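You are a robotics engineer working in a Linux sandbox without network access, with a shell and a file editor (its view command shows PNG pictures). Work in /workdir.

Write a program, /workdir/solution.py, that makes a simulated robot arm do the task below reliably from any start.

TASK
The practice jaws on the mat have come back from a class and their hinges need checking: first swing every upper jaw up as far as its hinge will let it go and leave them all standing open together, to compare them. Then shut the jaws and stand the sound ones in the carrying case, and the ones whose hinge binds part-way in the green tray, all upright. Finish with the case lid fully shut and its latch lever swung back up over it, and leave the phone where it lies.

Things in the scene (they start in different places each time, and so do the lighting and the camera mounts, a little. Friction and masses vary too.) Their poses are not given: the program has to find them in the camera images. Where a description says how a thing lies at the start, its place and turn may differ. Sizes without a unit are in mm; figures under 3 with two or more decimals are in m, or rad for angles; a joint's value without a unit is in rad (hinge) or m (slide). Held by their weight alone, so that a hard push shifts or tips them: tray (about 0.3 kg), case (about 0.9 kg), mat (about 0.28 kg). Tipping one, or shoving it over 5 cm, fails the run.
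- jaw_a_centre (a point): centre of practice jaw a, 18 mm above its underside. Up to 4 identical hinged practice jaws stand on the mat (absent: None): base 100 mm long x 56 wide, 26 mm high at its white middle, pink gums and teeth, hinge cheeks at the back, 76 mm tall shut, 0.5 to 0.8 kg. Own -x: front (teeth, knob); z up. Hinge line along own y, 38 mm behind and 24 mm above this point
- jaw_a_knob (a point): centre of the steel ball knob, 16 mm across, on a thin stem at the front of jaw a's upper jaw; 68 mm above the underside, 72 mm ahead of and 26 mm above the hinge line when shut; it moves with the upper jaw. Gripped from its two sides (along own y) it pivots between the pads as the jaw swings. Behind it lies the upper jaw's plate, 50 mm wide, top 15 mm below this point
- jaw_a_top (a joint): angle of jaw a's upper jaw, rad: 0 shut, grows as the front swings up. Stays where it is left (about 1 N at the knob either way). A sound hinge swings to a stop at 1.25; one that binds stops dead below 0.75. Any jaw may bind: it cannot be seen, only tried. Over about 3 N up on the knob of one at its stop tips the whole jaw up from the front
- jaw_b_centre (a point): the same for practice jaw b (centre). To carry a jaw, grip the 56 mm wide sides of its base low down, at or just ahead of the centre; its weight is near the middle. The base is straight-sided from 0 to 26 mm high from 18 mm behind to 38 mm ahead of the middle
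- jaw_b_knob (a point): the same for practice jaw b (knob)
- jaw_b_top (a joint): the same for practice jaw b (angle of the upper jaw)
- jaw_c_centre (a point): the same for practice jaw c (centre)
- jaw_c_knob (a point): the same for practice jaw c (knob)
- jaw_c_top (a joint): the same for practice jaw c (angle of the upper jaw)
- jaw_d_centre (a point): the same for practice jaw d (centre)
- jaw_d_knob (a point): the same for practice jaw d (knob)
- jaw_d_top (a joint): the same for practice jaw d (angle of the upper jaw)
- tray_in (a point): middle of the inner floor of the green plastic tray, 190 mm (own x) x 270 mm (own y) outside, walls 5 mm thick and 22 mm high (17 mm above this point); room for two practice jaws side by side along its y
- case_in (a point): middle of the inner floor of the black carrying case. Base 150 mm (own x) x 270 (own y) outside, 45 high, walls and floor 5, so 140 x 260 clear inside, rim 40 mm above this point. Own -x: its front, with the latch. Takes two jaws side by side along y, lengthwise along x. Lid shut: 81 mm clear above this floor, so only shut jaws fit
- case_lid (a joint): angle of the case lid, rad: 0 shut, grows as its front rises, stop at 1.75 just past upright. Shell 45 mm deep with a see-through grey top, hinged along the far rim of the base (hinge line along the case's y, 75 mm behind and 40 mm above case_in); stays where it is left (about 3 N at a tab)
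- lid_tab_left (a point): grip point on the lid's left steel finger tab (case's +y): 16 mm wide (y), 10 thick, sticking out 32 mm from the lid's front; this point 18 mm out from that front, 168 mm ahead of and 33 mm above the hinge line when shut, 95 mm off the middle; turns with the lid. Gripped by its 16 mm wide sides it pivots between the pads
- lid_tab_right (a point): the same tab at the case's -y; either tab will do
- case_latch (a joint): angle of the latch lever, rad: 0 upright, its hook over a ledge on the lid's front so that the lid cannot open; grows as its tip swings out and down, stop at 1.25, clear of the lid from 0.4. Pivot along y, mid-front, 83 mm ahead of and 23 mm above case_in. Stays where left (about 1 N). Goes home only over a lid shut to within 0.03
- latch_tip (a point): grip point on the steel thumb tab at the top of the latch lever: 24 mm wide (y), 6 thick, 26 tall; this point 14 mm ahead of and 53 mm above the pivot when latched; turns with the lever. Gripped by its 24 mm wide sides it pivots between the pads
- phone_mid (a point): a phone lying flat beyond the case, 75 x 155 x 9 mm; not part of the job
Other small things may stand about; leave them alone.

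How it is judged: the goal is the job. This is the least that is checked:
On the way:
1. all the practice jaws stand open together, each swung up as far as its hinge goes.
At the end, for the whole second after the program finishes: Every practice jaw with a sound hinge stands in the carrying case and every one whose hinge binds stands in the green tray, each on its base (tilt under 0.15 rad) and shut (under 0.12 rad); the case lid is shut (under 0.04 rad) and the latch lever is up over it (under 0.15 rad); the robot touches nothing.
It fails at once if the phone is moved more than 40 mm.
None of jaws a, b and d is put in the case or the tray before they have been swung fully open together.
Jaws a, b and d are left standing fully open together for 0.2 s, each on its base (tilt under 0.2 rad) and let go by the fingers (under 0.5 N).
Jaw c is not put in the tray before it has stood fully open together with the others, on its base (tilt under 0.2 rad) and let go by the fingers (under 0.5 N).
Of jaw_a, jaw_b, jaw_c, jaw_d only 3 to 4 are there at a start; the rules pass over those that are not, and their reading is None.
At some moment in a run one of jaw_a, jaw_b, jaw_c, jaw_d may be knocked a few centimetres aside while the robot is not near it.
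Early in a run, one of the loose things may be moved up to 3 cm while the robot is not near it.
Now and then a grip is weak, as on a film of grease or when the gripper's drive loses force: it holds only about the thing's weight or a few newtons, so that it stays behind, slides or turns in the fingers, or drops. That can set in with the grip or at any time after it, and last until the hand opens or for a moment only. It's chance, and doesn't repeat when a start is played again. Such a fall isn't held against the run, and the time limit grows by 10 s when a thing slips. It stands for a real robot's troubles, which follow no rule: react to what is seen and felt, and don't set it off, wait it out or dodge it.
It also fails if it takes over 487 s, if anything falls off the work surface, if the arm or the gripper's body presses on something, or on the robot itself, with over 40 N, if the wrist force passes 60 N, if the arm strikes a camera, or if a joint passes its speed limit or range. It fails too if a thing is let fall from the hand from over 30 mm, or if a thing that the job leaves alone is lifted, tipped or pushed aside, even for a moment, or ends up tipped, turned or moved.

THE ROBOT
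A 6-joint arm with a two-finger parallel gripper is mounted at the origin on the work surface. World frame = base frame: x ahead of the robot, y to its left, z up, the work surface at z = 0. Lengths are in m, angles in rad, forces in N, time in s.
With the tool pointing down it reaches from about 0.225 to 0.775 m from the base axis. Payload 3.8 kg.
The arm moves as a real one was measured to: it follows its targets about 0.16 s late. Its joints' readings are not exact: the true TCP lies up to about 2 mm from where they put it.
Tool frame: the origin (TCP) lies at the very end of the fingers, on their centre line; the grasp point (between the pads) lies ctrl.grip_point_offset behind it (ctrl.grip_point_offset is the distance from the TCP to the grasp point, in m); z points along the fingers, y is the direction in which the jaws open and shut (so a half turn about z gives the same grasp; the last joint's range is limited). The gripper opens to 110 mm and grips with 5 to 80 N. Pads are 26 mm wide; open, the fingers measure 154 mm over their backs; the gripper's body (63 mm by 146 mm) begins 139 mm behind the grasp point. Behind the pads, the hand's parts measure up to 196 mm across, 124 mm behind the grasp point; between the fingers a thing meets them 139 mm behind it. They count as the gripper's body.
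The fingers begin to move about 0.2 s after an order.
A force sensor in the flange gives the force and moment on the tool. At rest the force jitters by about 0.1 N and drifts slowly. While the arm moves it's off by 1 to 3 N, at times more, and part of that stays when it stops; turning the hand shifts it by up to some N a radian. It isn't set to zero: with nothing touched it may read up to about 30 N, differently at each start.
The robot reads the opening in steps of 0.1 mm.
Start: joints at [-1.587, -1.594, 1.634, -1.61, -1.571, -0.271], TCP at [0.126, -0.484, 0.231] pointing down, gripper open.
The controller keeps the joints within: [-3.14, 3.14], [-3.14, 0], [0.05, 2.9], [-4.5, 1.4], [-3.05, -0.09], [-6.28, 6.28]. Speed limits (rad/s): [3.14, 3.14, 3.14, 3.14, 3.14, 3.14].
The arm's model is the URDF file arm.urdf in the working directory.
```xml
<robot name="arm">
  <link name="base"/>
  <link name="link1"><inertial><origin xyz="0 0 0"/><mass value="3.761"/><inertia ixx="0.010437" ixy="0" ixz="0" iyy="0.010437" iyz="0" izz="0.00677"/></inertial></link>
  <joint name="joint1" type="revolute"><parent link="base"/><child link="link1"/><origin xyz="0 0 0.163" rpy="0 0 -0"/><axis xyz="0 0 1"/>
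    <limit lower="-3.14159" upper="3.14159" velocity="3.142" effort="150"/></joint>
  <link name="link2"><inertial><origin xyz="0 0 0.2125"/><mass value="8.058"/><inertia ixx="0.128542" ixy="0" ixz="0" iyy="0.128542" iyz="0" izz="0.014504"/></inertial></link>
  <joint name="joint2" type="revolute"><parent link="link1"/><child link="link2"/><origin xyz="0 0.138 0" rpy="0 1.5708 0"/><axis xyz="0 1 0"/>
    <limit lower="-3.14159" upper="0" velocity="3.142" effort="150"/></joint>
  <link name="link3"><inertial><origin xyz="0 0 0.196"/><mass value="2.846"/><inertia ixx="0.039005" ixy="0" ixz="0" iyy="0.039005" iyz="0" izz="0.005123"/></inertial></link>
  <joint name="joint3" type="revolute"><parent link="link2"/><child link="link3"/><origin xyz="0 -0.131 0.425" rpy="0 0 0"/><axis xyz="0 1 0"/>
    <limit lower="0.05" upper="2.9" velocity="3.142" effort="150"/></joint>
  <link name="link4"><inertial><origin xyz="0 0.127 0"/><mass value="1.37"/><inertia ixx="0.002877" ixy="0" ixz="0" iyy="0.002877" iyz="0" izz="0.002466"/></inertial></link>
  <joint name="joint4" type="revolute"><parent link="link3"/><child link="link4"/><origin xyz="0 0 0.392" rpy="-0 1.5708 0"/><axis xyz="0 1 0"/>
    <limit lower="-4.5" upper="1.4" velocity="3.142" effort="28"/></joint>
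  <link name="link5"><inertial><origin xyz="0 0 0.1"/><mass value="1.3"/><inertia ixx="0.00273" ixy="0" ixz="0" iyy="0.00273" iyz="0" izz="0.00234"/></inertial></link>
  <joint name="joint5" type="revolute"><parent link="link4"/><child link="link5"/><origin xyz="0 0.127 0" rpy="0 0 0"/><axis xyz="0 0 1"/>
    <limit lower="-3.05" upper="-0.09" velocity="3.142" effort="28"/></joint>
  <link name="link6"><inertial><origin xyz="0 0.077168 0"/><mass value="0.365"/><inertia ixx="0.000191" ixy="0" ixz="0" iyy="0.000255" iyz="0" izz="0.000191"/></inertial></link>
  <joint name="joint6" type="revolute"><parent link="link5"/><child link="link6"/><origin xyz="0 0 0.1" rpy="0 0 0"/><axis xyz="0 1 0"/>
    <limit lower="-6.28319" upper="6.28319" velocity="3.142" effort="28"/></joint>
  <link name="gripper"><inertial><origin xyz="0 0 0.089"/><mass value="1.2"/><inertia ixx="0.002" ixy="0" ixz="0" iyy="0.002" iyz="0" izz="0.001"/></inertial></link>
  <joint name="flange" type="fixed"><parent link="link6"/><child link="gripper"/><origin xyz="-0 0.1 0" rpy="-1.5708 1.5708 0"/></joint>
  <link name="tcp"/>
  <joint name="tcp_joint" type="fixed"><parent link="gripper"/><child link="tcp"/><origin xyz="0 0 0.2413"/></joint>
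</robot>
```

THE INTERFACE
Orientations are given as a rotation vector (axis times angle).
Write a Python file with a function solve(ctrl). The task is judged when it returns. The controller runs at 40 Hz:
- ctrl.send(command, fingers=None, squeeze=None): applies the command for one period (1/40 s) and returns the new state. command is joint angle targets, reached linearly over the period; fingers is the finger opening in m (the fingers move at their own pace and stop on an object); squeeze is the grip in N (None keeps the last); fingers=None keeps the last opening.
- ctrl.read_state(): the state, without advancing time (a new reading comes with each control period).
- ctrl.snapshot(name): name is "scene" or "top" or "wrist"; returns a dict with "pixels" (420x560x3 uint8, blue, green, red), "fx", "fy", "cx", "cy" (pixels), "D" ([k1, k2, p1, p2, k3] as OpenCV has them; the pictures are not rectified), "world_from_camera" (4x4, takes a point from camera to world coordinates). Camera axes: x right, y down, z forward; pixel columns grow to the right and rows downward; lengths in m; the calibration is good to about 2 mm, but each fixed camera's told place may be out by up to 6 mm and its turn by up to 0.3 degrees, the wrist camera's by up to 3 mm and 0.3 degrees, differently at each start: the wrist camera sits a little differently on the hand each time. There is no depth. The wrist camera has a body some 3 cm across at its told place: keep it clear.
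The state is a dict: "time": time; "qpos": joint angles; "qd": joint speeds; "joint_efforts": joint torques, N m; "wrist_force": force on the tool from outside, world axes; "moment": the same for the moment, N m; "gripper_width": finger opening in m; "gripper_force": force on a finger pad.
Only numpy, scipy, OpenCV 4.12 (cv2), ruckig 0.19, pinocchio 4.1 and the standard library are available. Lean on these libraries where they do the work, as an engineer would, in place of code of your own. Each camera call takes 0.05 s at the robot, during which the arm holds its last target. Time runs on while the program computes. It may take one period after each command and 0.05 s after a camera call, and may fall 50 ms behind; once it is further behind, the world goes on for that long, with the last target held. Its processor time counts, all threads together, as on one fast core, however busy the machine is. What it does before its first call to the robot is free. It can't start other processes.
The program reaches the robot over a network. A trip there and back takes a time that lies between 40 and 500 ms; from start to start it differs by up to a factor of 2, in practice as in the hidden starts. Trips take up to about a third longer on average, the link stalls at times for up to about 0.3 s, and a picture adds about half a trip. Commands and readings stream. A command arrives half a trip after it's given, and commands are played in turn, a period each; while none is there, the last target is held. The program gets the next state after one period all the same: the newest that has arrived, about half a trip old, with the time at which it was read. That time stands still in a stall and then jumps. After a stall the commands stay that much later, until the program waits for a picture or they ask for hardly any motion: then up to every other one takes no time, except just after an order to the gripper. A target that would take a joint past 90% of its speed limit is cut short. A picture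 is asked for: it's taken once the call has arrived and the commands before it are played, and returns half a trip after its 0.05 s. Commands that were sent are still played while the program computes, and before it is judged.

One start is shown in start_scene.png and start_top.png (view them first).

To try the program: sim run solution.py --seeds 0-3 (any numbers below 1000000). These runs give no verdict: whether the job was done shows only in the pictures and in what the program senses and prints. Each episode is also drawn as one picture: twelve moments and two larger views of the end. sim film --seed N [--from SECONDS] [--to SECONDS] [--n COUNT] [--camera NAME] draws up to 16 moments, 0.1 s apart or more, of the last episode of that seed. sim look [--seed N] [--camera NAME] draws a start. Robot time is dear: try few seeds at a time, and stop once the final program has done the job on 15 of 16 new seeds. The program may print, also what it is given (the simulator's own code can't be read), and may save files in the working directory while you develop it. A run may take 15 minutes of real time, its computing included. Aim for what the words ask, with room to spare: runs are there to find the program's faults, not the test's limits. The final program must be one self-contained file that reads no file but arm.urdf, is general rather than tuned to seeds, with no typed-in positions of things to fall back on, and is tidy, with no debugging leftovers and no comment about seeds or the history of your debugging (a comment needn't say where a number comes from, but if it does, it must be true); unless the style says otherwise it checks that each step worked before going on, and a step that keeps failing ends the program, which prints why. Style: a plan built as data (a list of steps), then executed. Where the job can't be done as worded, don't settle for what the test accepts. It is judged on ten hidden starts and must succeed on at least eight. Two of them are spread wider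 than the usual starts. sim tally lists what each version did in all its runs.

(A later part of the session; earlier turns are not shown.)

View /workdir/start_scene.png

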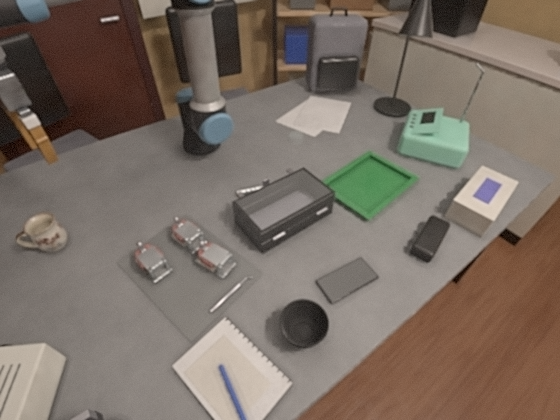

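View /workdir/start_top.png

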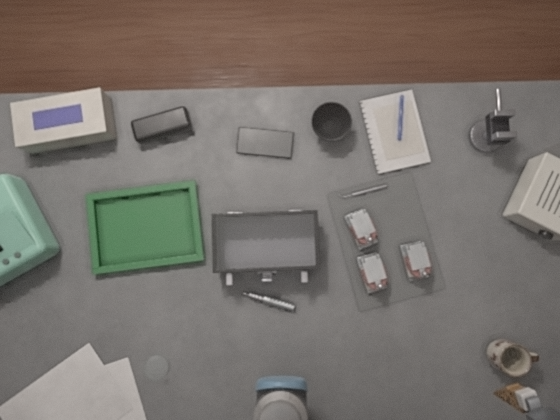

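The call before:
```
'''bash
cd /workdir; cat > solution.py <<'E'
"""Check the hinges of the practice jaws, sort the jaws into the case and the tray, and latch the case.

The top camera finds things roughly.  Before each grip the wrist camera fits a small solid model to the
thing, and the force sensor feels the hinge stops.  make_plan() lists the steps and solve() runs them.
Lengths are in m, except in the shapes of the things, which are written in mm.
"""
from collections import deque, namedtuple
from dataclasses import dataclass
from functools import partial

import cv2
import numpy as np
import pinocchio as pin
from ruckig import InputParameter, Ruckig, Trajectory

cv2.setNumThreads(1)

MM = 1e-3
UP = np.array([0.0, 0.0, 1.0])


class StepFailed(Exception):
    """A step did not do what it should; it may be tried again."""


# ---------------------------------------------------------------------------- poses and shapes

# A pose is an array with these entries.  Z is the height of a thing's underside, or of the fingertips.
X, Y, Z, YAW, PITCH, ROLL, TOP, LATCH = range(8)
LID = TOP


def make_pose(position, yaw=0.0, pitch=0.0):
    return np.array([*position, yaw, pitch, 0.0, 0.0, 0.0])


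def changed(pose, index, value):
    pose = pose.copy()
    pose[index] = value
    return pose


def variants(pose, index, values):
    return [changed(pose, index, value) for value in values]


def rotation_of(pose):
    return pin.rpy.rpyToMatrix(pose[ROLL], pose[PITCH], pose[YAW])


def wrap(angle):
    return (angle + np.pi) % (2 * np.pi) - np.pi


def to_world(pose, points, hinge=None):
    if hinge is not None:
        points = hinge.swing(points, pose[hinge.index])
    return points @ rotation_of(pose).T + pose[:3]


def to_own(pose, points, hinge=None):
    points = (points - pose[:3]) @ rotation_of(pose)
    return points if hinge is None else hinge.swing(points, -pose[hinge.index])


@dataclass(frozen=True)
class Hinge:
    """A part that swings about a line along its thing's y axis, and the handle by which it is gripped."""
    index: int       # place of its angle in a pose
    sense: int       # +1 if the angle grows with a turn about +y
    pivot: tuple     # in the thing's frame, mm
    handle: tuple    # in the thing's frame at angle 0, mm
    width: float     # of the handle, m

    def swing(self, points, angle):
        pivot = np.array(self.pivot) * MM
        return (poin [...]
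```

View /workdir/m2.png

View /workdir/m3.png

```text
0 0.39409202337265015 0.5785006811274472 [ 0.1328  0.6795 -0.4572]
1 0.29206007719039917 0.47000169178864176 [1.7504 0.8764 6.3212]
22 0.4070990979671478 0.5715200468245637 [ 0.1055  0.8231 -0.6999]
24 0.3969300091266632 0.5048966094125604 [-0.0428  0.777   0.1075]
26 0.39166173338890076 0.5758484424862721 [ 0.0495  0.5714 -1.157 ]
27 0.39632415771484375 0.5729330655807345 [ 0.1742  0.6827 -0.7682]
5 0.3507290780544281 0.5582072075759563 [0.2687 0.6372 0.2112]
0.2976389229297638 0.3403310477733612 0.5795528172611016 [ 0.5613  0.0026  0.      0.0667  0.      0.     -0.0073  0.    ] 0.5336458683013916 [ 0.24  0.17  0.1   0.1   0.08  0.06  0.05  0.05  0.05  0.02  0.01  0.01  0.   -0.01 -0.01 -0.01 -0.01 -0.01 -0.01 -0.01 -0.01 -0.01 -0.01 -0.01
 -0.02 -0.02]
0.29339054226875305 0.38075557351112366 0.5731209783135792 [0.5612 0.0025 0.     0.0718 0.     0.     0.0094 0.    ] 0.48366308212280273 [0.26 0.19 0.22 0.22 0.25 0.28 0.24 0.23 0.19 0.21 0.28 0.34 0.39 0.4  0.44 0.42 0.42 0.37 0.36 0.34 0.29 0.28 0.26 0.24 0.24 0.24]
0.312089741230011 0.3157767355442047 0.6239371783654003 [0.5669 0.0032 0.     0.059  0.     0.     1.6242 0.    ] 0.5648276805877686 [0.33 0.3  0.3  0.29 0.35 0.33 0.34 0.34 0.34 0.36 0.38 0.41 0.45 0.47 0.47 0.48 0.48 0.48 0.48 0.48 0.49 0.49 0.49 0.45 0.45 0.42]
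0.3922979533672333 0.40805327892303467 0.655990120945333 [0.5669 0.0027 0.     0.058  0.     0.     1.6946 0.    ] 0.48453831672668457 [0.26 0.29 0.28 0.24 0.29 0.33 0.29 0.27 0.24 0.25 0.25 0.3  0.36 0.37 0.4  0.43 0.42 0.41 0.41 0.4  0.39 0.38 0.36 0.37 0.34 0.36]
0.25029492378234863 0.296138733625412 0.3552248661048004 [ 0.5656  0.0065  0.      0.0608  0.      0.     -0.0155  0.    ] 0.35805773735046387 [ 0.28  0.13  0.14  0.04  0.06  0.17  0.08  0.07 -0.01 -0.02 -0.    0.02  0.08  0.1   0.14  0.12  0.09  0.07  0.06  0.04  0.01 -0.02 -0.02 -0.02
 -0.02 -0.01]
Traceback (most recent call last):
  File "/workdir/dev/t5.py", line 24, in <module>
    t=time.time();view=V({**s[1],'pixels':cv2.imread(f)});j=Job.__new__(Job);j.find_tray(view);sp=j.pink_spots(view)
                                                                             ~~~~~~~~~~~^^^^^^
  File "/workdir/solution.py", line 668, in find_tray
    raise StepFailed("the tray was not found")
solution.StepFailed: the tray was not found
```

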